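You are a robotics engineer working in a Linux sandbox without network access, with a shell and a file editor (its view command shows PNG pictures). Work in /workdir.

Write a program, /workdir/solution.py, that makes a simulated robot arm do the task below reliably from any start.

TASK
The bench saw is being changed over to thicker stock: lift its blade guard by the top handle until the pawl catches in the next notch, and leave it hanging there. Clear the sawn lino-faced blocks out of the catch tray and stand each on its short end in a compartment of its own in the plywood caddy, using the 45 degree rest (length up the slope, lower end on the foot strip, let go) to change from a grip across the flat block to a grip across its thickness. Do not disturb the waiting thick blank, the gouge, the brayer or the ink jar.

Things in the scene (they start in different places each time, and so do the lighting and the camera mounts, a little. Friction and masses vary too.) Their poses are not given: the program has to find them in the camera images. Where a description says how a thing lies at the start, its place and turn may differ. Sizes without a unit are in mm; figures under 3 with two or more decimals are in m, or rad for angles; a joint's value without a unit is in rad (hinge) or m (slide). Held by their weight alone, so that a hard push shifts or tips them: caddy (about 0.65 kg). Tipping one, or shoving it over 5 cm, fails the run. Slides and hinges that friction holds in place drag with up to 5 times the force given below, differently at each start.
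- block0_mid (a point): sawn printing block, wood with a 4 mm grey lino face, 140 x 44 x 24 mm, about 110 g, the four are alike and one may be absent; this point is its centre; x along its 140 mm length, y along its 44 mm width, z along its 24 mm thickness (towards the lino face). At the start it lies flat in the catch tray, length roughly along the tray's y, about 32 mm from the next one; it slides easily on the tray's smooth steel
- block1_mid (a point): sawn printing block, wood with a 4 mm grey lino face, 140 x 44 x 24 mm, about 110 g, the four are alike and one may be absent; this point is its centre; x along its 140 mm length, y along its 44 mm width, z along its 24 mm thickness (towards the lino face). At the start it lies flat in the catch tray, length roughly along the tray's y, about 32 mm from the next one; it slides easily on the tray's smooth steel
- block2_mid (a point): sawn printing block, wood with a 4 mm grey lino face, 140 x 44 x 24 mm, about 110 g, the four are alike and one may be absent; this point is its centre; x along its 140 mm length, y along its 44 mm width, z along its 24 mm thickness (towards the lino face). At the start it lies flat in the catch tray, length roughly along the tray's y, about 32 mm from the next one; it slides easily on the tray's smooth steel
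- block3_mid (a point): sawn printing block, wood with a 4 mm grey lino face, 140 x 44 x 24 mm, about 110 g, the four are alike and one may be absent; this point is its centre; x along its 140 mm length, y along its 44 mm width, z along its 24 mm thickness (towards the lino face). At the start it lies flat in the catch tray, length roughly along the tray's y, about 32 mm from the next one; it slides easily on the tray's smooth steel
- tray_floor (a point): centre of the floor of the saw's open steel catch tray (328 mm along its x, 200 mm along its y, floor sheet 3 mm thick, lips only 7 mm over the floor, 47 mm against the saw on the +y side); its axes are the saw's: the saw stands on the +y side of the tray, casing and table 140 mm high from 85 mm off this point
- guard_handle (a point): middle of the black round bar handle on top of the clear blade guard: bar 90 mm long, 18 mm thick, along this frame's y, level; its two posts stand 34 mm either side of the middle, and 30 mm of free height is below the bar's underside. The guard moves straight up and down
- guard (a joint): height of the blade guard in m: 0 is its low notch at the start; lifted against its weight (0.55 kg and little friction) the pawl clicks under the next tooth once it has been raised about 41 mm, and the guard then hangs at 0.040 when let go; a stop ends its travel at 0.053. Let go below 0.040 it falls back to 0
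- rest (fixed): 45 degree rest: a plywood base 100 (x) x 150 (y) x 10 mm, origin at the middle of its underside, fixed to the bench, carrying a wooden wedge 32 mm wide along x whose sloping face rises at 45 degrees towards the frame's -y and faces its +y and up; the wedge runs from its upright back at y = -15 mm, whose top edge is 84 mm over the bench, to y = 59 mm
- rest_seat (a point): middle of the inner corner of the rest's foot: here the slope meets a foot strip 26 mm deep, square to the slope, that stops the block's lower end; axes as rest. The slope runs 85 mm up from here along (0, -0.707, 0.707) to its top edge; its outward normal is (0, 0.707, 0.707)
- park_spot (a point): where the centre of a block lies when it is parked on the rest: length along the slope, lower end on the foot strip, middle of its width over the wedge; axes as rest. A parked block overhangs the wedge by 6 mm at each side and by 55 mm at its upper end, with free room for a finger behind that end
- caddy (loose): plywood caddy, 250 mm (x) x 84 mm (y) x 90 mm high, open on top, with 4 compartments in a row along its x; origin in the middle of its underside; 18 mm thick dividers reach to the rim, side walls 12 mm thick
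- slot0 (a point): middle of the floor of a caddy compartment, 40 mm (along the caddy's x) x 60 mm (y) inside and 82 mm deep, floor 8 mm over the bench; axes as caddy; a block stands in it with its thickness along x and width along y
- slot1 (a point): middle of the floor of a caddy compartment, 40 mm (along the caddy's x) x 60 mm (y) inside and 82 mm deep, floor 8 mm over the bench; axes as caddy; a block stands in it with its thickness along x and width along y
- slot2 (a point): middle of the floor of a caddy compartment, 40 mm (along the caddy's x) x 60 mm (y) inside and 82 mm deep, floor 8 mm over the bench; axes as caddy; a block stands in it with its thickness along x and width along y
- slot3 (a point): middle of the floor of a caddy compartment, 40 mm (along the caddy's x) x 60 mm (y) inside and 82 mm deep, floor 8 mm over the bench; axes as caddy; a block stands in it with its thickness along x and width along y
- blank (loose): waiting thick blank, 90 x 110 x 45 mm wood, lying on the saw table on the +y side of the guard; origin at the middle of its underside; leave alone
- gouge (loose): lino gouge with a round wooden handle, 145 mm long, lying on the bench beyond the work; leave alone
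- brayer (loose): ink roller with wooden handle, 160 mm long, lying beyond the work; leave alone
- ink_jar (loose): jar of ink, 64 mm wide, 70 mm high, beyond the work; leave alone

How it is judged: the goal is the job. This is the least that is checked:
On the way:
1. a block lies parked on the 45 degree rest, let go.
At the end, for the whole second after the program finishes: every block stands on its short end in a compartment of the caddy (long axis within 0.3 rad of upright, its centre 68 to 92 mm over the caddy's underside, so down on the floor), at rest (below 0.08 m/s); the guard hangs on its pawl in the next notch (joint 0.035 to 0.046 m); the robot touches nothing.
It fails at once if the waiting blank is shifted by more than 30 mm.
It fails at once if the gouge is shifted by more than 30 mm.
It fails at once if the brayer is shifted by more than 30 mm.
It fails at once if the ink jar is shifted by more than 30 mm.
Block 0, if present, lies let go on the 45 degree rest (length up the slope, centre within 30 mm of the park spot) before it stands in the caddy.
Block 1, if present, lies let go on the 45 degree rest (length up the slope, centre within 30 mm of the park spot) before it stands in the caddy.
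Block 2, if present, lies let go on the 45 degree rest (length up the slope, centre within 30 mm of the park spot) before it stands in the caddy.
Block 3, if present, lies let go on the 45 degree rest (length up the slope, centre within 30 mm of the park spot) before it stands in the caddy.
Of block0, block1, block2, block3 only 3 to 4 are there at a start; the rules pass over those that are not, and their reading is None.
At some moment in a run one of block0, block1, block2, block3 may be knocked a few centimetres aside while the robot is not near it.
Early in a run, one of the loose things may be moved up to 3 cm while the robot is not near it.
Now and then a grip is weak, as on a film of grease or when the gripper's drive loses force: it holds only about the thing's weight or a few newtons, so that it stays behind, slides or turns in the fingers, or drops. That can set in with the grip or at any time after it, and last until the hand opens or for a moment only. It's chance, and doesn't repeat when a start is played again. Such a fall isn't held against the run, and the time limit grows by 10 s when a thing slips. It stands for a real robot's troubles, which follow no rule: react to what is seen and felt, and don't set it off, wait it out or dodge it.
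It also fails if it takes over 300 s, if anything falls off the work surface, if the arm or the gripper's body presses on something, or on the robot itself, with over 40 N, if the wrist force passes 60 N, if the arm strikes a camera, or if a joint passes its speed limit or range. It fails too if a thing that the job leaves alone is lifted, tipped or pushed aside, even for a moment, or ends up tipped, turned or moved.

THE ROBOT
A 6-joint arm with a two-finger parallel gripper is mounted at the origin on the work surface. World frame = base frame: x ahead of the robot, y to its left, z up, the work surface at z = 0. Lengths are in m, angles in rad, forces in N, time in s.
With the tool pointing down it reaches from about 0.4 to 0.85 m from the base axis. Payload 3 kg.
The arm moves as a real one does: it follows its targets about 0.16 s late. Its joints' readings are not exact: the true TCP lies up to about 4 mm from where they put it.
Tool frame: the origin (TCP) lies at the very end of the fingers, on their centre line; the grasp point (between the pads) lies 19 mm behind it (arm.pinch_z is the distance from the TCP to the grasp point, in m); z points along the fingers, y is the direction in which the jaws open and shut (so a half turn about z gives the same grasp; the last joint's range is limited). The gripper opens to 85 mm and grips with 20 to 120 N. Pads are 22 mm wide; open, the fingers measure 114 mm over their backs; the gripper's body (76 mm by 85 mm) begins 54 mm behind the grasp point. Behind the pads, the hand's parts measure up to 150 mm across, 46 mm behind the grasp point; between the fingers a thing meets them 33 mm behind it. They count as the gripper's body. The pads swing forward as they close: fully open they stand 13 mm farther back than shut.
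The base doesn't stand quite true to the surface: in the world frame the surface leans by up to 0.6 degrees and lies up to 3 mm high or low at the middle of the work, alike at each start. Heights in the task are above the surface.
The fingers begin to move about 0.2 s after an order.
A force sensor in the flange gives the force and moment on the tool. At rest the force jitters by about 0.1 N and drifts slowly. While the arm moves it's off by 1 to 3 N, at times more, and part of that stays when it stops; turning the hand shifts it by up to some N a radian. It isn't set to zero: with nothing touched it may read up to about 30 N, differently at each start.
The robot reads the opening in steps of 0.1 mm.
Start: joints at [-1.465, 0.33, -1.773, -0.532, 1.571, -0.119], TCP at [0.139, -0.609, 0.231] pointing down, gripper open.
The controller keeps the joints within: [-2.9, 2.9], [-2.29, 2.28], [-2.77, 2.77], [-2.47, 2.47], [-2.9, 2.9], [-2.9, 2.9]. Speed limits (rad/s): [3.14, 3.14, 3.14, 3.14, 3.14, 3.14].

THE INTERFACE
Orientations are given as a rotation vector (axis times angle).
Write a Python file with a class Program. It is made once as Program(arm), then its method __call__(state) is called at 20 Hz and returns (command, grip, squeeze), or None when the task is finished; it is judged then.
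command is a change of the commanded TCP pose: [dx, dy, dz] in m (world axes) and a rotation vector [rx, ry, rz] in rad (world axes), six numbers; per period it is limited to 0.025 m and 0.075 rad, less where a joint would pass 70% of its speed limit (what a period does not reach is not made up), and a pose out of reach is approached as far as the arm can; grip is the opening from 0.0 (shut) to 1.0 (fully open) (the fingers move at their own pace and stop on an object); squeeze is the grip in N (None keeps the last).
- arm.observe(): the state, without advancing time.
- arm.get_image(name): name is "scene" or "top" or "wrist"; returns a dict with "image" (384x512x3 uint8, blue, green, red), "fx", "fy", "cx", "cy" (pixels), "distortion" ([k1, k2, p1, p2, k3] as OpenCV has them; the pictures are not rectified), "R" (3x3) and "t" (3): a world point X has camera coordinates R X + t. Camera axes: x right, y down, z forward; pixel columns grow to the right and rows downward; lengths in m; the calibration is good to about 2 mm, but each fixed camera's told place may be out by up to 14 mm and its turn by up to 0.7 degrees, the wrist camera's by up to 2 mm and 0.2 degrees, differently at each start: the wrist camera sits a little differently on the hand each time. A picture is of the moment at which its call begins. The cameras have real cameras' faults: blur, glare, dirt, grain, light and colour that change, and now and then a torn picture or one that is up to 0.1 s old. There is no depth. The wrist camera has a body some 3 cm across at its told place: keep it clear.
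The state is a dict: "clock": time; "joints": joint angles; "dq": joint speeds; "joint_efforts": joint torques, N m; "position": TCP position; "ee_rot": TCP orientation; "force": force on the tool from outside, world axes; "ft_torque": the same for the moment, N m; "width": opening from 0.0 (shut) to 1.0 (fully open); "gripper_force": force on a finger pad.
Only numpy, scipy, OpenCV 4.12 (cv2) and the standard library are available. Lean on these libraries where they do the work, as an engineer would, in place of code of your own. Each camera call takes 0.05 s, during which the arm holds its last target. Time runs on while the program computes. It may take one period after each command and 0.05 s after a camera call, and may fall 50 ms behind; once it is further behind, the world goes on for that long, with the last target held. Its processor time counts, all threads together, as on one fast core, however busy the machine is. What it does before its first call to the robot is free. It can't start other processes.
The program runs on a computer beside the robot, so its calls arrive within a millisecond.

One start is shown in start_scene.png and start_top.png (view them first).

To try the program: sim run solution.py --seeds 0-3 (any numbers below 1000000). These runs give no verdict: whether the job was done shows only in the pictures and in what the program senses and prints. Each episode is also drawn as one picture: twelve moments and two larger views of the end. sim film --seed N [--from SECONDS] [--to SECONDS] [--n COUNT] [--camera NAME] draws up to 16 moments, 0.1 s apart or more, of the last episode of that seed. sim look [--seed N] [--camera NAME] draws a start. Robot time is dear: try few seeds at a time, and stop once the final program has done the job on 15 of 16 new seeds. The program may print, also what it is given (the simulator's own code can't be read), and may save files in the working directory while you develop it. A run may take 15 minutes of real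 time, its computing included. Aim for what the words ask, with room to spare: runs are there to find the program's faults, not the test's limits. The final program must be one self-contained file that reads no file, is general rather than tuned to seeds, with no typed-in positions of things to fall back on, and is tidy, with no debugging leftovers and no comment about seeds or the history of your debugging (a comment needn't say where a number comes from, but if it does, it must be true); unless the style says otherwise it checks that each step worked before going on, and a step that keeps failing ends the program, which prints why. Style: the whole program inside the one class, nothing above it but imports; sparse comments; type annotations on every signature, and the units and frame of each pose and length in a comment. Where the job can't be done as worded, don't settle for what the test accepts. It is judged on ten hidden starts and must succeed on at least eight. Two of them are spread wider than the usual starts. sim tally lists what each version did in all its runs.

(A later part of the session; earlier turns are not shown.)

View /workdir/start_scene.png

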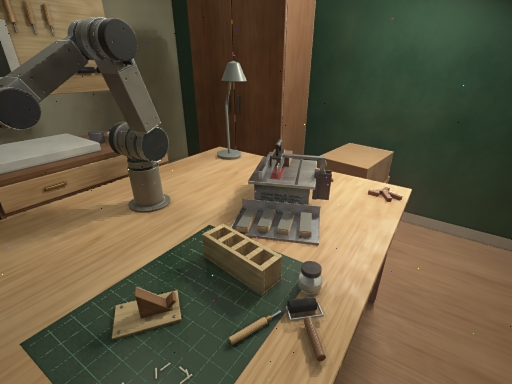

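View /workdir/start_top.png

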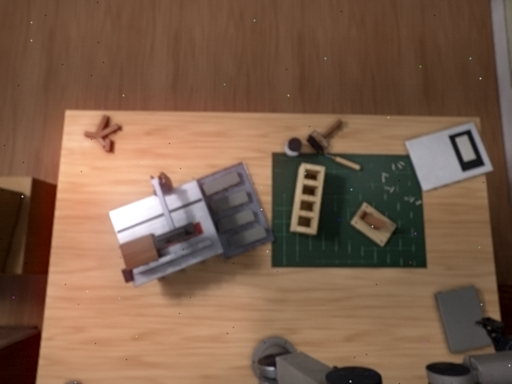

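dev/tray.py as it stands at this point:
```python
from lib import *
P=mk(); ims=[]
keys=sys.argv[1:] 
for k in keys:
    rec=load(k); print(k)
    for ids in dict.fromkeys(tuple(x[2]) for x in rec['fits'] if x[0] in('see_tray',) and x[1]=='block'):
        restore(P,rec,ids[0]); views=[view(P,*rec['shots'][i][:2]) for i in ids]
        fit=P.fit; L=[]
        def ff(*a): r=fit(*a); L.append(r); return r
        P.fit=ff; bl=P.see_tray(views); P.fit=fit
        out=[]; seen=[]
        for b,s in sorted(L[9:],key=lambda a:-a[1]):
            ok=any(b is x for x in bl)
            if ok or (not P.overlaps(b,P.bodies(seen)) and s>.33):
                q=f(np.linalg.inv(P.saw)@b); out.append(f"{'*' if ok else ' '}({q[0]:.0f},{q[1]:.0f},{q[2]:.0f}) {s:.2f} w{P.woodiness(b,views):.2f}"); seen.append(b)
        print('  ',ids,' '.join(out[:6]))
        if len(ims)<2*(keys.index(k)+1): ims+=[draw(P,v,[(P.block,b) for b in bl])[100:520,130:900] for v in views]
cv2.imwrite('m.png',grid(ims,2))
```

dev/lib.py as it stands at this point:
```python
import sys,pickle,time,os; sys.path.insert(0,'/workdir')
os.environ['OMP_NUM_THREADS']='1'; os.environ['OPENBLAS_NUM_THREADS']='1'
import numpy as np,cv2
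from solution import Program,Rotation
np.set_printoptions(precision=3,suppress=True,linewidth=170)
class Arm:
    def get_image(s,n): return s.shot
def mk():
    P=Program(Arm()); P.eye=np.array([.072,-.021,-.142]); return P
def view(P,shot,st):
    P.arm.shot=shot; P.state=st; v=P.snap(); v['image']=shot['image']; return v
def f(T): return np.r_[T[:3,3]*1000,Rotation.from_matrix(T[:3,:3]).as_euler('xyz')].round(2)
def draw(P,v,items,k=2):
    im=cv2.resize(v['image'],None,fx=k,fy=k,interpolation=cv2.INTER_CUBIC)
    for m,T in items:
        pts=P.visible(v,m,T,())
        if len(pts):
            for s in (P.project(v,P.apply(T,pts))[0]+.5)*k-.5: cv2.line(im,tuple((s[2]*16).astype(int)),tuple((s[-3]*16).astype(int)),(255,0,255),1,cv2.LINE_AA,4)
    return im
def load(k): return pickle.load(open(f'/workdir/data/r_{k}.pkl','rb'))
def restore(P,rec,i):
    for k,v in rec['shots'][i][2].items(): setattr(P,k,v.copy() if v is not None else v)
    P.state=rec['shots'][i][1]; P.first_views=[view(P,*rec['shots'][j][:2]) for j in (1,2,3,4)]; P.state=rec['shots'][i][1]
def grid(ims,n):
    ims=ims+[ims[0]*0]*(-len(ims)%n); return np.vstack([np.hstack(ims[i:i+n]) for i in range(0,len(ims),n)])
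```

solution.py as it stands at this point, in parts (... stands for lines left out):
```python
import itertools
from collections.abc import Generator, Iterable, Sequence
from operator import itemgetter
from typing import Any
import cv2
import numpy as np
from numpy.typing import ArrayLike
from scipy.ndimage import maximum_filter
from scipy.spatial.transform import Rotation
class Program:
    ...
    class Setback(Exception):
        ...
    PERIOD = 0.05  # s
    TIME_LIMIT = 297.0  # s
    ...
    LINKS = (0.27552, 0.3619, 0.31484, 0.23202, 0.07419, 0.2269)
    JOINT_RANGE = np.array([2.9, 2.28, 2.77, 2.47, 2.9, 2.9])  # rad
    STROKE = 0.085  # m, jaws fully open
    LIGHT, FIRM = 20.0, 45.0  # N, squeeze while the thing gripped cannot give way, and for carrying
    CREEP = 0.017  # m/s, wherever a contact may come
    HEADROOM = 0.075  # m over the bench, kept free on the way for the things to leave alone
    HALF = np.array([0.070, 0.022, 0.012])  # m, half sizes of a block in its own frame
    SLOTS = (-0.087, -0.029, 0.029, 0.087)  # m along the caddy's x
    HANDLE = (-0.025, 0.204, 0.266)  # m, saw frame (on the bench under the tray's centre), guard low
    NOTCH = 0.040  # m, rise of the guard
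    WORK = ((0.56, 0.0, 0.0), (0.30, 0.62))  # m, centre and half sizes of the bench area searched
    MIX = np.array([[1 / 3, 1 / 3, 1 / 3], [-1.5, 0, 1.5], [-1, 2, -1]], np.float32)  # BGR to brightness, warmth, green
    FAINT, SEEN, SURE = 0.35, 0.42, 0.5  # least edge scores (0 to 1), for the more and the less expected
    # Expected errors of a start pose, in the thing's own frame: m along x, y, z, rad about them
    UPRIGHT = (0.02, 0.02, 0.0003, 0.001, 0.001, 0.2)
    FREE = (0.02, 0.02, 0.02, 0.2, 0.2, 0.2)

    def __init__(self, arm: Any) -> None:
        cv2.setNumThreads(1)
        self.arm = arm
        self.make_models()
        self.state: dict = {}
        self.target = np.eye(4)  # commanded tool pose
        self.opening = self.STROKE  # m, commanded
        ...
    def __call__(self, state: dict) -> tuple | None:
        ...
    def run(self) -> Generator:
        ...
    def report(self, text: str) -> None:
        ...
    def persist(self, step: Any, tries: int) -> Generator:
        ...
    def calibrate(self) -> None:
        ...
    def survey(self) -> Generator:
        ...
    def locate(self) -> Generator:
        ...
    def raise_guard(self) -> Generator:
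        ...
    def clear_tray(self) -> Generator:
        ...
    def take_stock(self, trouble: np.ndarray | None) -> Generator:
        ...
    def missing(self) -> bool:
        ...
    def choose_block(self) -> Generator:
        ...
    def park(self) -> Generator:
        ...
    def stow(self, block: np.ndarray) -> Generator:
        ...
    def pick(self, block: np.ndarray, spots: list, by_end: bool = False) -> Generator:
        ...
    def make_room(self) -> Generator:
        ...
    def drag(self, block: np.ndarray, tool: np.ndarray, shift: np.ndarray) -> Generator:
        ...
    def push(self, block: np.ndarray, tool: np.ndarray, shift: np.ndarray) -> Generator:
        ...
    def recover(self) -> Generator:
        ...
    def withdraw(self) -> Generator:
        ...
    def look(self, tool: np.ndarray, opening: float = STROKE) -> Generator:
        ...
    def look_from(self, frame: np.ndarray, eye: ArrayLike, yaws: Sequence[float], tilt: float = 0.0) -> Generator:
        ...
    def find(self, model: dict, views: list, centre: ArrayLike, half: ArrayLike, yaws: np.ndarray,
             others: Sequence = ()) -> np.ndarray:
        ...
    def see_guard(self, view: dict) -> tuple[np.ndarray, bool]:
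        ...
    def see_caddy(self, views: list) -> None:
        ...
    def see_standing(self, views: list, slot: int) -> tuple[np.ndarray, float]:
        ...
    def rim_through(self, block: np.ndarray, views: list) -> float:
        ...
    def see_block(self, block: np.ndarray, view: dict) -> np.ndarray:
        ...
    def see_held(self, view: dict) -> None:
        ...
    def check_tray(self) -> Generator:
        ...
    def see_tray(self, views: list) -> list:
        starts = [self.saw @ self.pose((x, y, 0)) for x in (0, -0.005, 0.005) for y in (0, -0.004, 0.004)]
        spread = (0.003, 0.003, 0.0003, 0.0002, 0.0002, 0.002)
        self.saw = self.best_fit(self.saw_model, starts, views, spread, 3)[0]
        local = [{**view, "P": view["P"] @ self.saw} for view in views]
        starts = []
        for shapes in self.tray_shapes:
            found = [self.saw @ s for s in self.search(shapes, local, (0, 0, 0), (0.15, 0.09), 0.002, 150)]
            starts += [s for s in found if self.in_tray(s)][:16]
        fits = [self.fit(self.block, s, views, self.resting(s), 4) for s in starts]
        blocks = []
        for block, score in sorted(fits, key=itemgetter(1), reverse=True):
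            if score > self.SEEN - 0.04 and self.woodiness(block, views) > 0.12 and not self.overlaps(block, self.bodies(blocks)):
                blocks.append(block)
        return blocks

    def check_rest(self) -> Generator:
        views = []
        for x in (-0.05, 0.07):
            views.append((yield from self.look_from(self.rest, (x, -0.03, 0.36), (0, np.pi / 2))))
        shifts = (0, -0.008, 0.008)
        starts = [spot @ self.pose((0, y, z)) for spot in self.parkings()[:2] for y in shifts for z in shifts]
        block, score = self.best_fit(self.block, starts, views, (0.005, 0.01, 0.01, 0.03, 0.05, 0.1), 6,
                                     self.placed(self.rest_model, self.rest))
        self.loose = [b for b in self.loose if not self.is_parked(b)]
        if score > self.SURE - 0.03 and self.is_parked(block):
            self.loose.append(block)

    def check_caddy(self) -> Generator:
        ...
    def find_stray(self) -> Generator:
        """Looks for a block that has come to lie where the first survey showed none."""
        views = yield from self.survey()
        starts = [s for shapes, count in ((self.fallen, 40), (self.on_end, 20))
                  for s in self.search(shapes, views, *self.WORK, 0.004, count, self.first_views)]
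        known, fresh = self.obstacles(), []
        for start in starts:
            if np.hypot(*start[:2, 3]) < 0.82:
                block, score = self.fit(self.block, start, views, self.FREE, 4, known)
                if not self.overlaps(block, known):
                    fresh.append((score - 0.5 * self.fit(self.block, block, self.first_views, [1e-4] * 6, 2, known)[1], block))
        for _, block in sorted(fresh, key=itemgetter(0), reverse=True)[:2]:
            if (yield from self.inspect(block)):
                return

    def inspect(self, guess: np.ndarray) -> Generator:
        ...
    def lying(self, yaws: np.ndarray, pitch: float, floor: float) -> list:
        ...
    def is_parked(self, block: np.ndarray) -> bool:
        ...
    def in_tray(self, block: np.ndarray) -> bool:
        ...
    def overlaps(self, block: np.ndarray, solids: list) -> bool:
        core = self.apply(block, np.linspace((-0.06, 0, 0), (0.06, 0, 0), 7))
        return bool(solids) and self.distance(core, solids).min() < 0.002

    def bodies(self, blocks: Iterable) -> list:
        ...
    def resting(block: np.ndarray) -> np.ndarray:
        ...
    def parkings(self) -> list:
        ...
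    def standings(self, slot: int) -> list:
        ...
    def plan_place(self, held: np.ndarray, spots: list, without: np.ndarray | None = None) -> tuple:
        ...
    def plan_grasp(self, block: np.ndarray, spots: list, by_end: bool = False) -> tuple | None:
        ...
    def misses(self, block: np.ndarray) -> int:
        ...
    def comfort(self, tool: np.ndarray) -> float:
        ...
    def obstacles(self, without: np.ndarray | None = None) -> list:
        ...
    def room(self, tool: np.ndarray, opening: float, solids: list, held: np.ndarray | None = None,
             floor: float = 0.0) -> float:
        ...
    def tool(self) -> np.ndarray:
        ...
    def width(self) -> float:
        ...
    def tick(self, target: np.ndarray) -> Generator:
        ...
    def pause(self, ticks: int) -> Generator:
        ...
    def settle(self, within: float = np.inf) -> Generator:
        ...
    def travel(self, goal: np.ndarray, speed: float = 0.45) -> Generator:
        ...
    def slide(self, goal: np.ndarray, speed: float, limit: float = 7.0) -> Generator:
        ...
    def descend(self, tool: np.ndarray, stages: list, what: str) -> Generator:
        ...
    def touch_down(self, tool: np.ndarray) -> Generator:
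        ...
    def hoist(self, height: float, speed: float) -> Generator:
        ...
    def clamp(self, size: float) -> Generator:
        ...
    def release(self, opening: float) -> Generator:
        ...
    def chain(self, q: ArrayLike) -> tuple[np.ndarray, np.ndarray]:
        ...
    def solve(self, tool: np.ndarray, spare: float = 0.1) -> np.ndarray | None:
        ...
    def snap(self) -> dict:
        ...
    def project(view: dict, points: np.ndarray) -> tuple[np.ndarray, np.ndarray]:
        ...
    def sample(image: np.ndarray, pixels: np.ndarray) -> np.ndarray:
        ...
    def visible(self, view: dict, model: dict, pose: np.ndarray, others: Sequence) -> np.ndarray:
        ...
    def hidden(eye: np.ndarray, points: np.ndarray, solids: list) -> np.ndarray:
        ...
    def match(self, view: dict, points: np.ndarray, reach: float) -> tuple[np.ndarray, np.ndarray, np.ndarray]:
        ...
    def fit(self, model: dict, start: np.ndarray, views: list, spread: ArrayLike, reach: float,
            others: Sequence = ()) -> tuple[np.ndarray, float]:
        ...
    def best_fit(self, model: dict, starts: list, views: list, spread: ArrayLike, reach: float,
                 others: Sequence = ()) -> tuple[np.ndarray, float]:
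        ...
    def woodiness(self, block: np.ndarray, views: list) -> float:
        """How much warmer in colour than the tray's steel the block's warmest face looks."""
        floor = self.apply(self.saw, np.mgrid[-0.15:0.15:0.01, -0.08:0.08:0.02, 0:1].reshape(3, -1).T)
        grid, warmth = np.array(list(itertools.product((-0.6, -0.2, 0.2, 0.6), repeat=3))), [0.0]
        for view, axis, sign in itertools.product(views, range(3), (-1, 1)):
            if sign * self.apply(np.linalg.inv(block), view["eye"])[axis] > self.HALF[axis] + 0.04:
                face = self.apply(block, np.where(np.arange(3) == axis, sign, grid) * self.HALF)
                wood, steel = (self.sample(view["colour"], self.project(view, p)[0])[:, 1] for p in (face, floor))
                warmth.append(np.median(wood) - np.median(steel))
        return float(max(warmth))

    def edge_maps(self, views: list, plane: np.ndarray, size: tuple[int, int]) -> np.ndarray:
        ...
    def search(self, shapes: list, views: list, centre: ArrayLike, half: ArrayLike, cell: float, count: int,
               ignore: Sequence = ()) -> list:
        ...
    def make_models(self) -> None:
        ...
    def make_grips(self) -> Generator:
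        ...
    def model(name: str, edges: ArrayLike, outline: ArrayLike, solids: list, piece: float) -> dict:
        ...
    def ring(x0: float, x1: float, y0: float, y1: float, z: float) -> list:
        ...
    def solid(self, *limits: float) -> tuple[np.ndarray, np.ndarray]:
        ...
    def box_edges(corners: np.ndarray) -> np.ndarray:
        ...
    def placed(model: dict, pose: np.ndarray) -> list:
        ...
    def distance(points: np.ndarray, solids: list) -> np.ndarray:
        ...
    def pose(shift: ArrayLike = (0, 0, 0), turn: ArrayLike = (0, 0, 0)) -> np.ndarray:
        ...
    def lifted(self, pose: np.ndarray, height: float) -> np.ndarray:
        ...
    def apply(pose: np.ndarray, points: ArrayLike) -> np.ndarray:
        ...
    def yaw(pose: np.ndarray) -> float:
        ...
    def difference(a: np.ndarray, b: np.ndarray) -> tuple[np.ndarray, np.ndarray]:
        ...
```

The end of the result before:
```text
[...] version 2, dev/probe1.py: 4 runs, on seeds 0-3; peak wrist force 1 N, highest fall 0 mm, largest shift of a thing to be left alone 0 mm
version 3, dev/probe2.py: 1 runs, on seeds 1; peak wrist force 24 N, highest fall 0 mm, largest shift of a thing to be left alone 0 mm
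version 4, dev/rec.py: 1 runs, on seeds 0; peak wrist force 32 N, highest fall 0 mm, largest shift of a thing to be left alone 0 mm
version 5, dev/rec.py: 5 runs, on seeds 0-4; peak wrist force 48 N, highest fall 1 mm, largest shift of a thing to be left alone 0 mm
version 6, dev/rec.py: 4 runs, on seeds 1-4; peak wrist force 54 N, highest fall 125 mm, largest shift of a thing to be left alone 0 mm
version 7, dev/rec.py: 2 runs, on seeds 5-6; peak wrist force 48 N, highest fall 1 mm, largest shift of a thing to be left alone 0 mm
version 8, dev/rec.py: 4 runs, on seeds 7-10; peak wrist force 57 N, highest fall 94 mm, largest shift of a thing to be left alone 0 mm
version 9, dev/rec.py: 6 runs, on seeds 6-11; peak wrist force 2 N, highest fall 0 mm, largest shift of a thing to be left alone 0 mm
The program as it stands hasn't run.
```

```bash
cd /workdir && sed -n 1000,1100p solution.py; python3 dev/tray.py 003ec33a 002386a4 0003dbe3 00406e89 002c7a19 006277d2
```

```text

        lips = [ring(-166, 166, -102, 102, 10)[i] for i in (0, 1, 3)]
        table = ring(-128, 138, 85, 400, 140)
        self.saw_model = self.model("saw", lips + table + ring(59, 70, 90, 397, 140), lips + table[:1],
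                                    [solid(-128, 138, 85, 400, 130, 140)], 30)
        self.saw_solids = [solid(-128, 138, 85, 420, 115, 140), solid(-128, 138, 103, 420, 0, 140), solid(-105, 20, 105, 420, 140, 186), solid(-45, -5, 138, 270, 140, 268),
                           solid(-34, -16, 159, 249, 140, 315), solid(-5, 200, 170, 240, 140, 275), solid(-166, 166, 100, 103, 0, 50),
                           solid(-166, 166, -102, 102, -10, 3), solid(-166, -163, -102, 102, 0, 10), solid(163, 166, -102, 102, 0, 10),
                           solid(-166, 166, -102, -99, 0, 10)]
        guard = ring(-19, 19, -66, 66, -41) + ring(-9, 9, -45, 45, 0)[1::2] + ring(25, 135, -9, 9, -46)[::2]
        self.guard_model = self.model("guard", guard, guard, [solid(-8, 8, -45, 45, -4, 0)], 15)
        pads = [edge for y in (-42.5, 42.5) for edge in (((-11, y, -14), (9, y, -14)), ((-11, y, -14), (-11, y, -42)))]
        self.fingers = self.model("fingers", pads, pads, [], 5)
        self.grips = sorted(self.make_grips(), key=itemgetter(0))
        yaws = np.arange(0, 2 * np.pi, np.pi / 40)
        self.fallen = [s for floor in (0, 0.01, 0.027, 0.09) for s in self.lying(yaws[:40], 0, floor)]  # m
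        self.fallen += [s for pitch in (0.17, 0.35, 0.55, 0.78) for s in self.lying(yaws, pitch, 0.003)]
        along, across = np.pi / 2 + np.arange(-0.48, 0.5, 0.04), np.arange(-1.04, 1.06, 0.08)
        self.tray_shapes = [self.lying(along, 0, 0.003)[:len(along)], self.lying(along, 0, 0.003)[len(along):],
                            self.lying(across, 0, 0.003)]
        self.on_end = self.lying(yaws[:20:2], np.pi / 2, 0.002)

    def make_grips(self) -> Generator:
        """(effort, tool pose in the block's frame, size gripped in m, depth in m, whether by an end)."""
        for quarter, flip in itertools.product(range(4), (0, np.pi)):
            roll, spin = self.pose(turn=(quarter * np.pi / 2, 0, 0)), self.down @ self.pose(turn=(0, 0, flip))
            size, top = (0.024, 0.022) if quarter % 2 else (0.044, 0.012)
            for along, lean, depth in itertools.product((0, -0.015, 0.015, -0.032, 0.032, -0.05, 0.05), (0, -0.25, 0.25, -0.55, 0.55),
                                                        (0.03, 0.02) if quarter % 2 else (0.0195, 0.0145, 0.011)):
                grip = roll @ self.pose((along, 0, top), (0, lean, 0)) @ spin @ self.pose((0, 0, depth))
                effort = 30 * abs(along) + 2 * abs(lean) + 100 * max(0.019 - depth, 0) + 0.3 * (depth < 1.3 * top)
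                yield effort, grip, size, depth + 0.012 * abs(lean), False
            if quarter == 1:
                for end in (-np.pi / 2, np.pi / 2):
                    yield 0.5, roll @ self.pose(turn=(0, end, 0)) @ spin @ self.pose((0, 0, -0.037)), size, 0.033, True

    @staticmethod
    def model(name: str, edges: ArrayLike, outline: ArrayLike, solids: list, piece: float) -> dict:
        """Cuts edges (mm, own frame) into pieces of about `piece` mm; the model is in m."""
        points = []
        for a, b in np.array(edges, float):
            n = max(1, round(np.linalg.norm(b - a) / piece))
            points.append(a + ((np.arange(n)[:, None] + np.linspace(0.15, 0.85, 7)) / n)[..., None] * (b - a))
        return {"name": name, "points": np.concatenate(points) / 1000, "outline": np.array(outline) / 1000, "solids": solids}

    @staticmethod
    def ring(x0: float, x1: float, y0: float, y1: float, z: float) -> list:
        corners = [(x0, y0, z), (x1, y0, z), (x1, y1, z), (x0, y1, z)]
        return [(corners[i], corners[(i + 1) % 4]) for i in range(4)]

    def solid(self, *limits: float) -> tuple[np.ndarray, np.ndarray]:
        """A solid (in m) from its x, y and z limits in mm."""
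        low, high = np.reshape(limits, (3, 2)).T / 1000
        return self.pose((low + high) / 2), (high - low) / 2

    @staticmethod
    def box_edges(corners: np.ndarray) -> np.ndarray:
        return np.array([(corners[i], corners[i | bit]) for i in range(8) for bit in (1, 2, 4) if not i & bit])

    @staticmethod
    def placed(model: dict, pose: np.ndarray) -> list:
        return [(pose @ box, half) for box, half in model["solids"]]

    @staticmethod
    def distance(points: np.ndarray, solids: list) -> np.ndarray:
        """Signed distance (m) of each point from the nearest solid."""
        boxes, halves = (np.array(part) for part in zip(*solids))
        out = np.abs((points - boxes[:, None, :3, 3]) @ boxes[:, :3, :3]) - halves[:, None]
        return (np.linalg.norm(np.maximum(out, 0), axis=2) + np.minimum(out.max(2), 0)).min(0)

    @staticmethod
    def pose(shift: ArrayLike = (0, 0, 0), turn: ArrayLike = (0, 0, 0)) -> np.ndarray:
        pose = np.eye(4)
        pose[:3, :3], pose[:3, 3] = cv2.Rodrigues(np.array(turn, float))[0], shift
        return pose

    def lifted(self, pose: np.ndarray, height: float) -> np.ndarray:
        return self.pose((0, 0, height)) @ pose

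    @staticmethod
    def apply(pose: np.ndarray, points: ArrayLike) -> np.ndarray:
        return np.asarray(points) @ pose[:3, :3].T + pose[:3, 3]

    @staticmethod
    def yaw(pose: np.ndarray) -> float:
        return float(np.arctan2(pose[1, 0], pose[0, 0]))

    @staticmethod
    def difference(a: np.ndarray, b: np.ndarray) -> tuple[np.ndarray, np.ndarray]:
        """Rotation vector (rad) and shift (m), world axes, that take pose b to pose a."""
        return Rotation.from_matrix(a[:3, :3] @ b[:3, :3].T).as_rotvec(), a[:3, 3] - b[:3, 3]
003ec33a
   (5, 6) *(113,13,15) 0.58 w0.40 *(42,13,14) 0.57 w0.36 *(-112,9,15) 0.57 w0.31 *(-40,-4,14) 0.51 w0.21 *(82,-81,15) 0.47 w0.47 *(80,5,25) 0.44 w0.14
002386a4
   (5, 6) *(35,2,14) 0.62 w0.53 *(-42,-2,13) 0.61 w0.51 *(113,4,15) 0.58 w0.59  (79,2,14) 0.36 w0.16
0003dbe3
   (5, 6) *(38,6,14) 0.62 w0.30 *(-112,-4,14) 0.60 w0.30 *(-36,-8,14) 0.57 w0.29
00406e89
   (5, 6) *(41,8,14) 0.59 w0.39 *(115,-6,15) 0.59 w0.45 *(-39,-1,14) 0.54 w0.32 *(-111,4,15) 0.50 w0.27  (71,2,15) 0.34 w0.03  (-141,3,25) 0.33 w0.55
002c7a19
   (5, 6) *(42,16,12) 0.71 w0.62 *(-34,16,13) 0.68 w0.60 *(-113,12,13) 0.64 w0.62 *(117,1,14) 0.63 w0.47 *(-74,-80,15) 0.41 w0.61
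006277d2
   (5, 6) *(38,-6,13) 0.68 w0.75 *(116,8,14) 0.67 w0.66 *(-36,-2,13) 0.66 w0.71 *(-110,-9,14) 0.62 w0.72 *(-75,-30,25) 0.44 w0.18  (-6,-1,14) 0.36 w0.03
```

```bash
cd /workdir && python3 - <<'E'
s=open('solution.py').read()
old=s[s.index("        blocks = []\n        for block, score in sorted(fits, key=itemgetter(1), reverse=True):"):s.index("    def check_rest")]
new='''        # Gaps between blocks look like blocks, so edges count only for the first thing that explains them.
        blocks, unexplained = [], [{**view, "free": view["free"].copy()} for view in views]
        for view in unexplained:
            lips = self.project(view, self.apply(self.saw, self.saw_model["outline"][:3]))[0]
            cv2.polylines(view["free"], lips.round().astype(np.int32), False, 0, 5)
        for block, score in sorted(fits, key=itemgetter(1), reverse=True):
            if (score > self.FAINT and not self.overlaps(block, self.bodies(blocks)) and self.woodiness(block, views) > 0.12
                    and self.fit(self.block, block, unexplained, self.FIXED, 2)[1] > self.FAINT):
                blocks.append(block)
                for view in unexplained:
                    outline = self.project(view, self.apply(block, np.sign(self.corners) * (self.HALF + 0.002)))[0]
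                    cv2.fillConvexPoly(view["free"], cv2.convexHull(outline.round().astype(np.int32)), 0)
        return blocks[:4 - len(self.stowed)]

'''
s=s.replace(old,new)
s=s.replace("    FREE = (0.02, 0.02, 0.02, 0.2, 0.2, 0.2)\n","    FREE = (0.02, 0.02, 0.02, 0.2, 0.2, 0.2)\n    FIXED = (1e-4,) * 6\n")
s=s.replace("self.first_views, [1e-4] * 6, 2, known)","self.first_views, self.FIXED, 2, known)")
open('solution.py','w').write(s)
E
cat > dev/tray.py <<'E'
from lib import *
P=mk(); ims=[]
keys=sys.argv[1:] 
for k in keys:
    rec=load(k); print(k)
    for ids in dict.fromkeys(tuple(x[2]) for x in rec['fits'] if x[0] in('see_tray',) and x[1]=='block'):
        restore(P,rec,ids[0]); views=[view(P,*rec['shots'][i][:2]) for i in ids]
        fit=P.fit; L=[]; U={}
        def ff(*a):
            r=fit(*a)
            if a[3] is P.FIXED: U[id(a[1])]=r[1]
            else: L.append(r)
            return r
        P.fit=ff; t=time.time(); bl=P.see_tray(views); t=time.time()-t; P.fit=fit
        out=[]; seen=[]
        for b,s in sorted(L[9:],key=lambda a:-a[1]):
            ok=any(b is x for x in bl)
            if ok or (not P.overlaps(b,P.bodies(seen)) and s>.35):
                q=f(np.linalg.inv(P.saw)@b); out.append(f"{'*' if ok else ' '}({q[0]:.0f},{q[1]:.0f},{q[2]:.0f}) {s:.2f} u{U.get(id(b),0):.2f} w{P.woodiness(b,views):.2f}"); seen.append(b)
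        print('  ',ids,len(P.stowed),'%.1fs'%t,' '.join(out[:6]))
        if len(ims)<2*(keys.index(k)+1): ims+=[draw(P,v,[(P.block,b) for b in bl])[100:520,130:900] for v in views]
cv2.imwrite('m.png',grid(ims,2))
E
python3 dev/tray.py 001a3d9c 00110be1 00051a68 003bf2e8 00983ac2 00439b18;  python3 dev/tray.py 003ec33a 002386a4 0003dbe3 00406e89 002c7a19 006277d2
```

```text
001a3d9c
   (7, 8) 0 0.9s *(117,3,14) 0.66 u0.66 w0.54 *(44,7,13) 0.66 u0.66 w0.34 *(-33,1,14) 0.64 u0.63 w0.32  (-82,88,25) 0.39 u0.00 w0.00  (72,8,15) 0.38 u0.00 w0.09  (12,8,24) 0.38 u0.00 w0.11
   (9, 10) 0 0.8s *(59,7,13) 0.72 u0.72 w0.30 *(116,3,14) 0.67 u0.67 w0.63 *(-33,2,14) 0.65 u0.65 w0.30  (12,-30,16) 0.44 u0.00 w0.04  (63,88,25) 0.40 u0.00 w0.00  (-74,88,25) 0.36 u0.00 w0.00
   (11, 12) 0 0.7s *(-38,2,14) 0.65 u0.65 w0.31 *(69,8,15) 0.61 u0.61 w0.36  (111,4,14) 0.53 u0.00 w0.11  (24,-30,15) 0.43 u0.00 w0.00  (-143,-30,25) 0.36 u0.23 w0.49  (-79,88,25) 0.36 u0.00 w0.00
   (13, 14) 0 0.8s *(-38,2,14) 0.63 u0.63 w0.31 *(69,8,15) 0.61 u0.61 w0.37  (111,4,14) 0.53 u0.00 w0.11  (23,-29,15) 0.43 u0.00 w0.00  (-88,89,25) 0.38 u0.00 w0.00  (57,88,25) 0.38 u0.00 w0.00
   (18, 19) 0 0.7s *(68,8,14) 0.67 u0.67 w0.38 *(-38,2,14) 0.64 u0.65 w0.32  (113,3,14) 0.56 u0.00 w0.12  (24,-30,15) 0.45 u0.00 w0.00  (-25,88,25) 0.40 u0.00 w0.00
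   (25, 26) 1 0.7s *(132,-31,14) 0.68 u0.67 w0.67 *(69,7,14) 0.65 u0.65 w0.38  (24,-30,15) 0.39 u0.00 w0.00  (86,87,25) 0.37 u0.00 w0.00  (99,-28,25) 0.36 u0.35 w0.14
   (32, 33) 2 0.8s *(68,7,14) 0.64 u0.64 w0.36  (127,-30,15) 0.43 u0.00 w0.00  (24,-30,15) 0.40 u0.00 w0.01  (-24,64,15) 0.37 u0.00 w0.00
   (39, 40) 3 0.7s  (127,-31,15) 0.37 u0.00 w0.00  (-41,87,25) 0.36 u0.00 w0.00
00110be1
   (7, 8) 0 0.7s *(-111,5,15) 0.69 u0.69 w0.50 *(42,-4,13) 0.67 u0.67 w0.39 *(-39,4,14) 0.67 u0.67 w0.40 *(116,-5,14) 0.60 u0.60 w0.50  (0,5,25) 0.41 u0.00 w0.00  (82,-22,26) 0.41 u0.39 w0.19
   (12, 13) 0 0.7s *(-115,5,15) 0.70 u0.70 w0.51 *(42,-4,14) 0.67 u0.67 w0.33 *(115,-6,14) 0.63 u0.63 w0.55  (87,-6,14) 0.41 u0.00 w0.06 *(82,-22,26) 0.40 u0.45 w0.24  (68,87,25) 0.39 u0.00 w0.00
   (26, 27) 2 0.9s *(47,20,14) 0.69 u0.69 w0.38 *(115,-5,14) 0.64 u0.64 w0.66  (82,-22,26) 0.44 u0.39 w0.32  (-127,-29,15) 0.36 u0.00 w0.00
   (33, 34) 3 0.7s *(47,19,14) 0.62 u0.62 w0.35  (-127,-30,15) 0.36 u0.00 w0.00  (130,-30,15) 0.35 u0.00 w0.04
   (40, 41) 4 0.6s  (-127,-30,15) 0.35 u0.00 w0.01  (54,88,25) 0.35 u0.00 w0.00
   (55, 56) 4 0.6s 
   (70, 71) 4 0.7s 
00051a68
   (7, 8) 0 0.7s *(117,-2,14) 0.56 u0.56 w0.39 *(-35,-1,14) 0.51 u0.51 w0.24 *(42,-2,14) 0.51 u0.51 w0.35  (60,-84,25) 0.45 u0.00 w0.00  (-78,-78,15) 0.39 u0.00 w0.00  (71,-1,16) 0.35 u0.00 w0.02
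   (26, 27) 1 0.7s *(-41,-0,14) 0.53 u0.53 w0.27 *(36,-2,14) 0.51 u0.50 w0.39
   (36, 37) 1 0.7s *(-35,-0,14) 0.51 u0.52 w0.31 *(42,-2,14) 0.50 u0.50 w0.37
   (46, 47) 1 0.8s *(-41,-1,14) 0.52 u0.51 w0.30 *(36,-2,14) 0.49 u0.49 w0.36
   (56, 57) 1 0.8s *(-41,-0,14) 0.52 u0.52 w0.30 *(36,-2,14) 0.50 u0.50 w0.37
   (68, 69) 1 0.8s *(-35,-0,14) 0.53 u0.53 w0.30 *(42,-1,14) 0.51 u0.51 w0.36
   (80, 81) 1 0.8s *(-35,-1,14) 0.53 u0.53 w0.30 *(42,-2,14) 0.50 u0.50 w0.38
   (92, 93) 1 0.8s *(36,-2,14) 0.53 u0.52 w0.38 *(-41,-0,14) 0.52 u0.52 w0.30
003bf2e8
   (7, 8) 0 0.8s *(117,3,14) 0.63 u0.64 w0.57 *(-111,-3,14) 0.62 u0.63 w0.47 *(41,4,14) 0.62 u0.61 w0.33  (72,4,15) 0.35 u0.00 w0.03
   (12, 13) 0 0.7s *(124,20,14) 0.65 u0.64 w0.60 *(-111,-3,14) 0.61 u0.61 w0.52
   (19, 20) 2 0.8s *(124,20,14) 0.67 u0.66 w0.62 *(-99,-3,14) 0.60 u0.61 w0.50
   (24, 25) 2 0.9s *(124,20,14) 0.65 u0.66 w0.61
   (39, 40) 2 0.7s *(124,20,14) 0.67 u0.66 w0.60
   (54, 55) 1 0.6s *(119,20,14) 0.65 u0.65 w0.60
   (69, 70) 2 0.6s *(124,20,14) 0.67 u0.67 w0.59
   (84, 85) 3 0.7s *(124,20,14) 0.65 u0.66 w0.60
00983ac2
   (7, 8) 0 0.8s *(-36,6,13) 0.65 u0.64 w0.40 *(119,-8,14) 0.64 u0.63 w0.52 *(-111,3,14) 0.61 u0.61 w0.42 *(42,8,14) 0.61 u0.60 w0.28  (78,-28,25) 0.38 u0.29 w0.27  (-83,87,25) 0.37 u0.00 w0.00
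   (12, 13) 0 0.7s *(119,-7,14) 0.62 u0.62 w0.60 *(-111,4,14) 0.60 u0.60 w0.44 *(-36,7,14) 0.60 u0.60 w0.41  (-82,89,25) 0.36 u0.00 w0.00
   (19, 20) 2 0.8s *(-36,7,14) 0.63 u0.62 w0.41 *(119,-6,14) 0.62 u0.62 w0.56  (-123,-12,14) 0.58 u0.58 w0.43  (-78,7,15) 0.37 u0.00 w0.01  (61,-85,25) 0.37 u0.00 w0.00
   (27, 28) 2 0.7s *(119,-8,14) 0.63 u0.62 w0.62 *(-122,-14,14) 0.57 u0.57 w0.48
   (34, 35) 2 0.7s *(-122,-13,15) 0.57 u0.57 w0.50
   (49, 50) 3 0.7s *(-122,-12,15) 0.58 u0.57 w0.48
   (56, 57) 4 0.7s 
00439b18
   (7, 8) 0 0.9s *(37,4,14) 0.61 u0.61 w0.39 *(115,-5,15) 0.58 u0.58 w0.40 *(-109,1,15) 0.54 u0.53 w0.27  (82,-80,15) 0.48 u0.00 w0.00  (-57,-90,25) 0.42 u0.00 w0.00
   (14, 15) 1 0.7s *(115,-6,15) 0.56 u0.57 w0.36 *(-109,-0,15) 0.54 u0.53 w0.27  (83,-81,16) 0.45 u0.00 w0.00  (-65,-33,15) 0.37 u0.00 w0.01
   (21, 22) 2 1.0s *(-133,-1,15) 0.55 u0.54 w0.31  (83,-79,15) 0.44 u0.00 w0.00  (-89,-31,15) 0.39 u0.00 w0.02
   (28, 29) 3 0.9s  (83,-79,15) 0.43 u0.00 w0.00
003ec33a
   (5, 6) 0 0.9s *(113,13,15) 0.58 u0.58 w0.40 *(42,13,14) 0.57 u0.57 w0.36 *(-112,9,15) 0.57 u0.57 w0.31 *(-40,-4,14) 0.51 u0.52 w0.21  (82,-81,15) 0.47 u0.44 w0.47  (80,5,25) 0.44 u0.44 w0.14
002386a4
   (5, 6) 0 0.7s *(35,2,14) 0.62 u0.62 w0.53 *(-42,-2,13) 0.61 u0.60 w0.51 *(113,4,15) 0.58 u0.58 w0.59  (79,2,14) 0.36 u0.30 w0.16
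0003dbe3
   (5, 6) 0 0.9s *(38,6,14) 0.62 u0.62 w0.30 *(-112,-4,14) 0.60 u0.59 w0.30 *(-36,-8,14) 0.57 u0.56 w0.29
00406e89
   (5, 6) 0 0.9s *(41,8,14) 0.59 u0.59 w0.39 *(115,-6,15) 0.59 u0.59 w0.45 *(-39,-1,14) 0.54 u0.55 w0.32 *(-111,4,15) 0.50 u0.50 w0.27
002c7a19
   (5, 6) 0 0.8s *(42,16,12) 0.71 u0.71 w0.62 *(-34,16,13) 0.68 u0.68 w0.60 *(-113,12,13) 0.64 u0.64 w0.62 *(117,1,14) 0.63 u0.63 w0.47  (-74,-80,15) 0.41 u0.37 w0.61
006277d2
   (5, 6) 0 0.9s *(38,-6,13) 0.68 u0.68 w0.75 *(116,8,14) 0.67 u0.67 w0.66 *(-36,-2,13) 0.66 u0.65 w0.71 *(-110,-9,14) 0.62 u0.62 w0.72  (-75,-30,25) 0.44 u0.24 w0.18  (-6,-1,14) 0.36 u0.00 w0.03
```

```bash
cd /workdir && cat > dev/t16.py <<'E'
from lib import *
P=mk(); ims=[]
for k,ids in (('003ec33a',(5,6)),('00110be1',(12,13)),('002c7a19',(5,6))):
    rec=load(k); restore(P,rec,ids[0]); views=[view(P,*rec['shots'][i][:2]) for i in ids]
    fit=P.fit; C=[]; 
    def ff(*a):
        r=fit(*a)
        if a[3] is P.FIXED and r[1]>.35: C.append((a[1],r[1]))
        return r
    P.fit=ff; bl=P.see_tray(views); P.fit=fit
    ims+=[draw(P,v,[(P.block,b) for b,s in C if s<.48])[60:520,130:900] for v in views]
cv2.imwrite('m.png',grid(ims,2))
E
python3 dev/t16.py
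```

View /workdir/m.png

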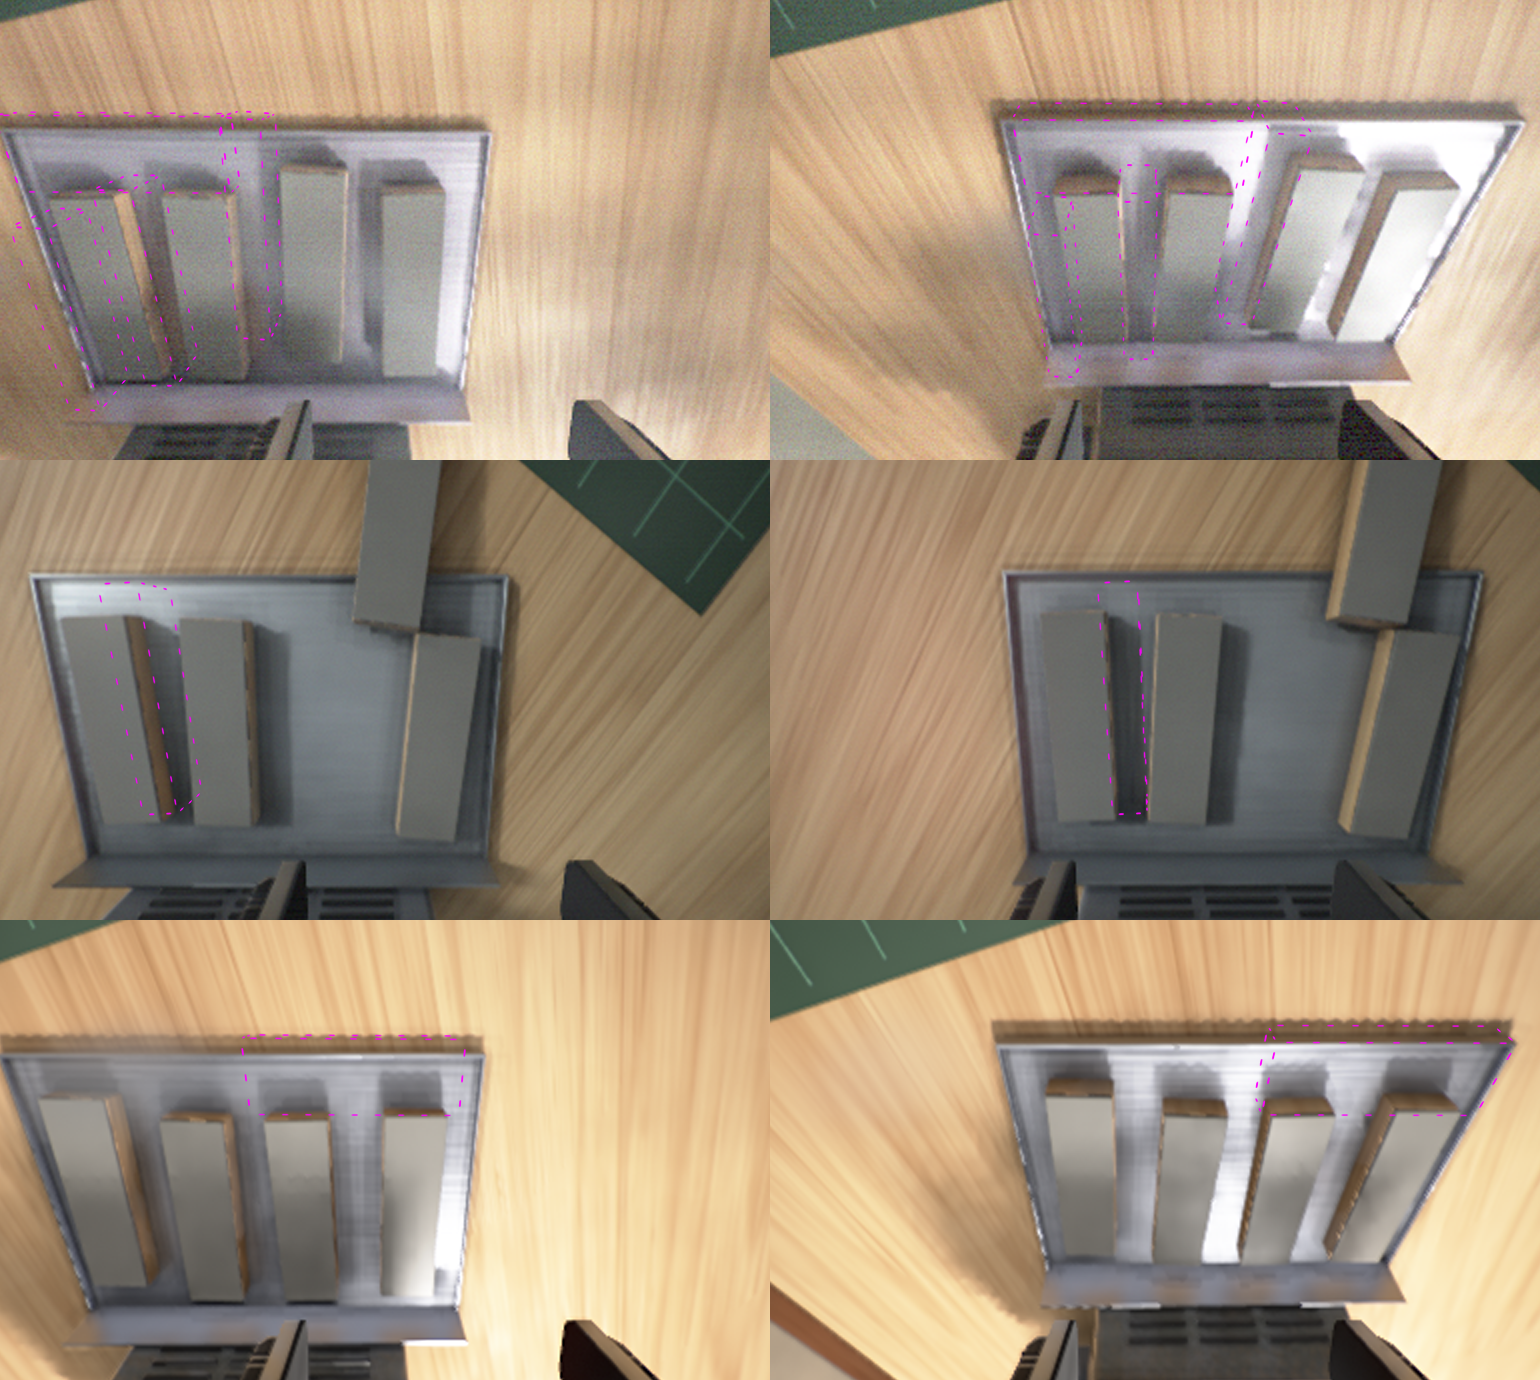

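```bash
cd /workdir && python3 - <<'E'
s=open('solution.py').read()
old=s[s.index("        # Gaps between blocks look like"):s.index("    def check_rest")]
new='''        blocks = []
        for block, score in sorted(fits, key=itemgetter(1), reverse=True):
            # Gaps and shadows have edges too, so a block in an odd pose needs both good edges and wood.
            usual = abs(block[2, 2]) > 0.9 and abs(block[:3, 0] @ self.saw[:3, 1]) > 0.85
            if score > self.FAINT + 0.04 and not self.overlaps(block, self.bodies(blocks)):
                if sum((usual, score > self.SURE, self.woodiness(block, views) > 0.12)) >= 2:
                    blocks.append(block)
        return blocks

'''
s=s.replace(old,new)
s=s.replace("np.array(list(itertools.product((-0.6, -0.2, 0.2, 0.6), repeat=3))), [0.0]","np.array(list(itertools.product((-0.5, -0.15, 0.15, 0.5), repeat=3))), [0.0]")
s=s.replace("""                face = self.apply(block, np.where(np.arange(3) == axis, sign, grid) * self.HALF)
""","""                face = self.apply(block, np.where(np.arange(3) == axis, sign, grid) * self.HALF)
                face = face[face[:, 2] > block[2, 3]]  # lower down the tray's lip mirrors the bench
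""")
s=s.replace("    FIXED = (1e-4,) * 6\n","").replace("self.first_views, self.FIXED, 2, known)","self.first_views, [1e-4] * 6, 2, known)")
s=s.replace("self.distance(core, solids).min() < 0.002","self.distance(core, solids).min() < 0.004")
open('solution.py','w').write(s)
t=open('dev/tray.py').read().replace("a[3] is P.FIXED","False").replace(" u{U.get(id(b),0):.2f}","")
open('dev/tray.py','w').write(t)
E
python3 dev/tray.py 001a3d9c 00110be1 | cut -c1-200;  python3 dev/tray.py 003ec33a 002386a4 0003dbe3 00406e89 002c7a19 006277d2
```

```text
001a3d9c
   (7, 8) 0 0.8s *(117,3,14) 0.66 w0.54 *(44,7,13) 0.66 w0.34 *(-33,1,14) 0.64 w0.32  (-82,88,25) 0.39 w0.00  (72,8,15) 0.38 w0.09  (12,8,24) 0.38 w0.16
   (9, 10) 0 0.6s *(59,7,13) 0.72 w0.29 *(116,3,14) 0.67 w0.65 *(-33,2,14) 0.65 w0.29  (12,-30,16) 0.44 w0.02  (63,88,25) 0.40 w0.02  (-74,88,25) 0.36 w0.00
   (11, 12) 0 0.7s *(-38,2,14) 0.65 w0.31 *(69,8,15) 0.61 w0.36 *(111,4,14) 0.53 w0.12  (24,-30,15) 0.43 w0.00  (-143,-30,25) 0.36 w0.50  (-79,88,25) 0.36 w0.00
   (13, 14) 0 0.8s *(-38,2,14) 0.63 w0.33 *(69,8,15) 0.61 w0.36 *(111,4,14) 0.53 w0.11  (23,-29,15) 0.43 w0.00  (-88,89,25) 0.38 w0.00  (57,88,25) 0.38 w0.01
   (18, 19) 0 0.7s *(68,8,14) 0.67 w0.39 *(-38,2,14) 0.64 w0.32 *(113,3,14) 0.56 w0.14  (24,-30,15) 0.45 w0.00  (-25,88,25) 0.40 w0.00
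   (25, 26) 1 0.8s *(132,-31,14) 0.68 w0.71 *(69,7,14) 0.65 w0.38  (24,-30,15) 0.39 w0.01  (86,87,25) 0.37 w0.00  (99,-28,25) 0.36 w0.16
   (32, 33) 2 0.7s *(68,7,14) 0.64 w0.38  (127,-30,15) 0.43 w0.01  (24,-30,15) 0.40 w0.01  (-24,64,15) 0.37 w0.00
   (39, 40) 3 0.6s  (127,-31,15) 0.37 w0.01  (-41,87,25) 0.36 w0.00
00110be1
   (7, 8) 0 0.9s *(-111,5,15) 0.69 w0.51 *(42,-4,13) 0.67 w0.40 *(-39,4,14) 0.67 w0.41 *(116,-5,14) 0.60 w0.55  (0,5,25) 0.41 w0.00  (82,-22,26) 0.41 w0.14
   (12, 13) 0 0.7s *(-115,5,15) 0.70 w0.53 *(42,-4,14) 0.67 w0.34 *(115,-6,14) 0.63 w0.59  (82,-22,26) 0.40 w0.21  (68,87,25) 0.39 w0.00  (-24,-85,25) 0.38 w0.00
   (26, 27) 2 0.7s *(47,20,14) 0.69 w0.44 *(115,-5,14) 0.64 w0.69  (82,-22,26) 0.44 w0.32  (-127,-29,15) 0.36 w0.00
   (33, 34) 3 0.9s *(47,19,14) 0.62 w0.37  (-127,-30,15) 0.36 w0.00  (130,-30,15) 0.35 w0.04
   (40, 41) 4 0.7s  (-127,-30,15) 0.35 w0.01  (54,88,25) 0.35 w0.00
   (55, 56) 4 0.8s 
   (70, 71) 4 0.7s 
003ec33a
   (5, 6) 0 0.9s *(113,13,15) 0.58 w0.41 *(42,13,14) 0.57 w0.36 *(-112,9,15) 0.57 w0.33 *(-40,-4,14) 0.51 w0.25  (82,-81,15) 0.47 w0.48  (80,5,25) 0.44 w0.18
002386a4
   (5, 6) 0 0.8s *(35,2,14) 0.62 w0.47 *(-42,-2,13) 0.61 w0.46 *(113,4,15) 0.58 w0.55  (79,2,14) 0.36 w0.21
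0003dbe3
   (5, 6) 0 0.9s *(38,6,14) 0.62 w0.29 *(-112,-4,14) 0.60 w0.32 *(-36,-8,14) 0.57 w0.31
00406e89
   (5, 6) 0 0.8s *(41,8,14) 0.59 w0.41 *(115,-6,15) 0.59 w0.50 *(-39,-1,14) 0.54 w0.36 *(-111,4,15) 0.50 w0.28
002c7a19
   (5, 6) 0 0.8s *(42,16,12) 0.71 w0.59 *(-34,16,13) 0.68 w0.60 *(-113,12,13) 0.64 w0.57 *(117,1,14) 0.63 w0.52  (-74,-80,15) 0.41 w0.58
006277d2
   (5, 6) 0 0.9s *(38,-6,13) 0.68 w0.70 *(116,8,14) 0.67 w0.68 *(-36,-2,13) 0.66 w0.74 *(-110,-9,14) 0.62 w0.67  (-75,-30,25) 0.44 w0.17  (-6,-1,14) 0.36 w0.10
```

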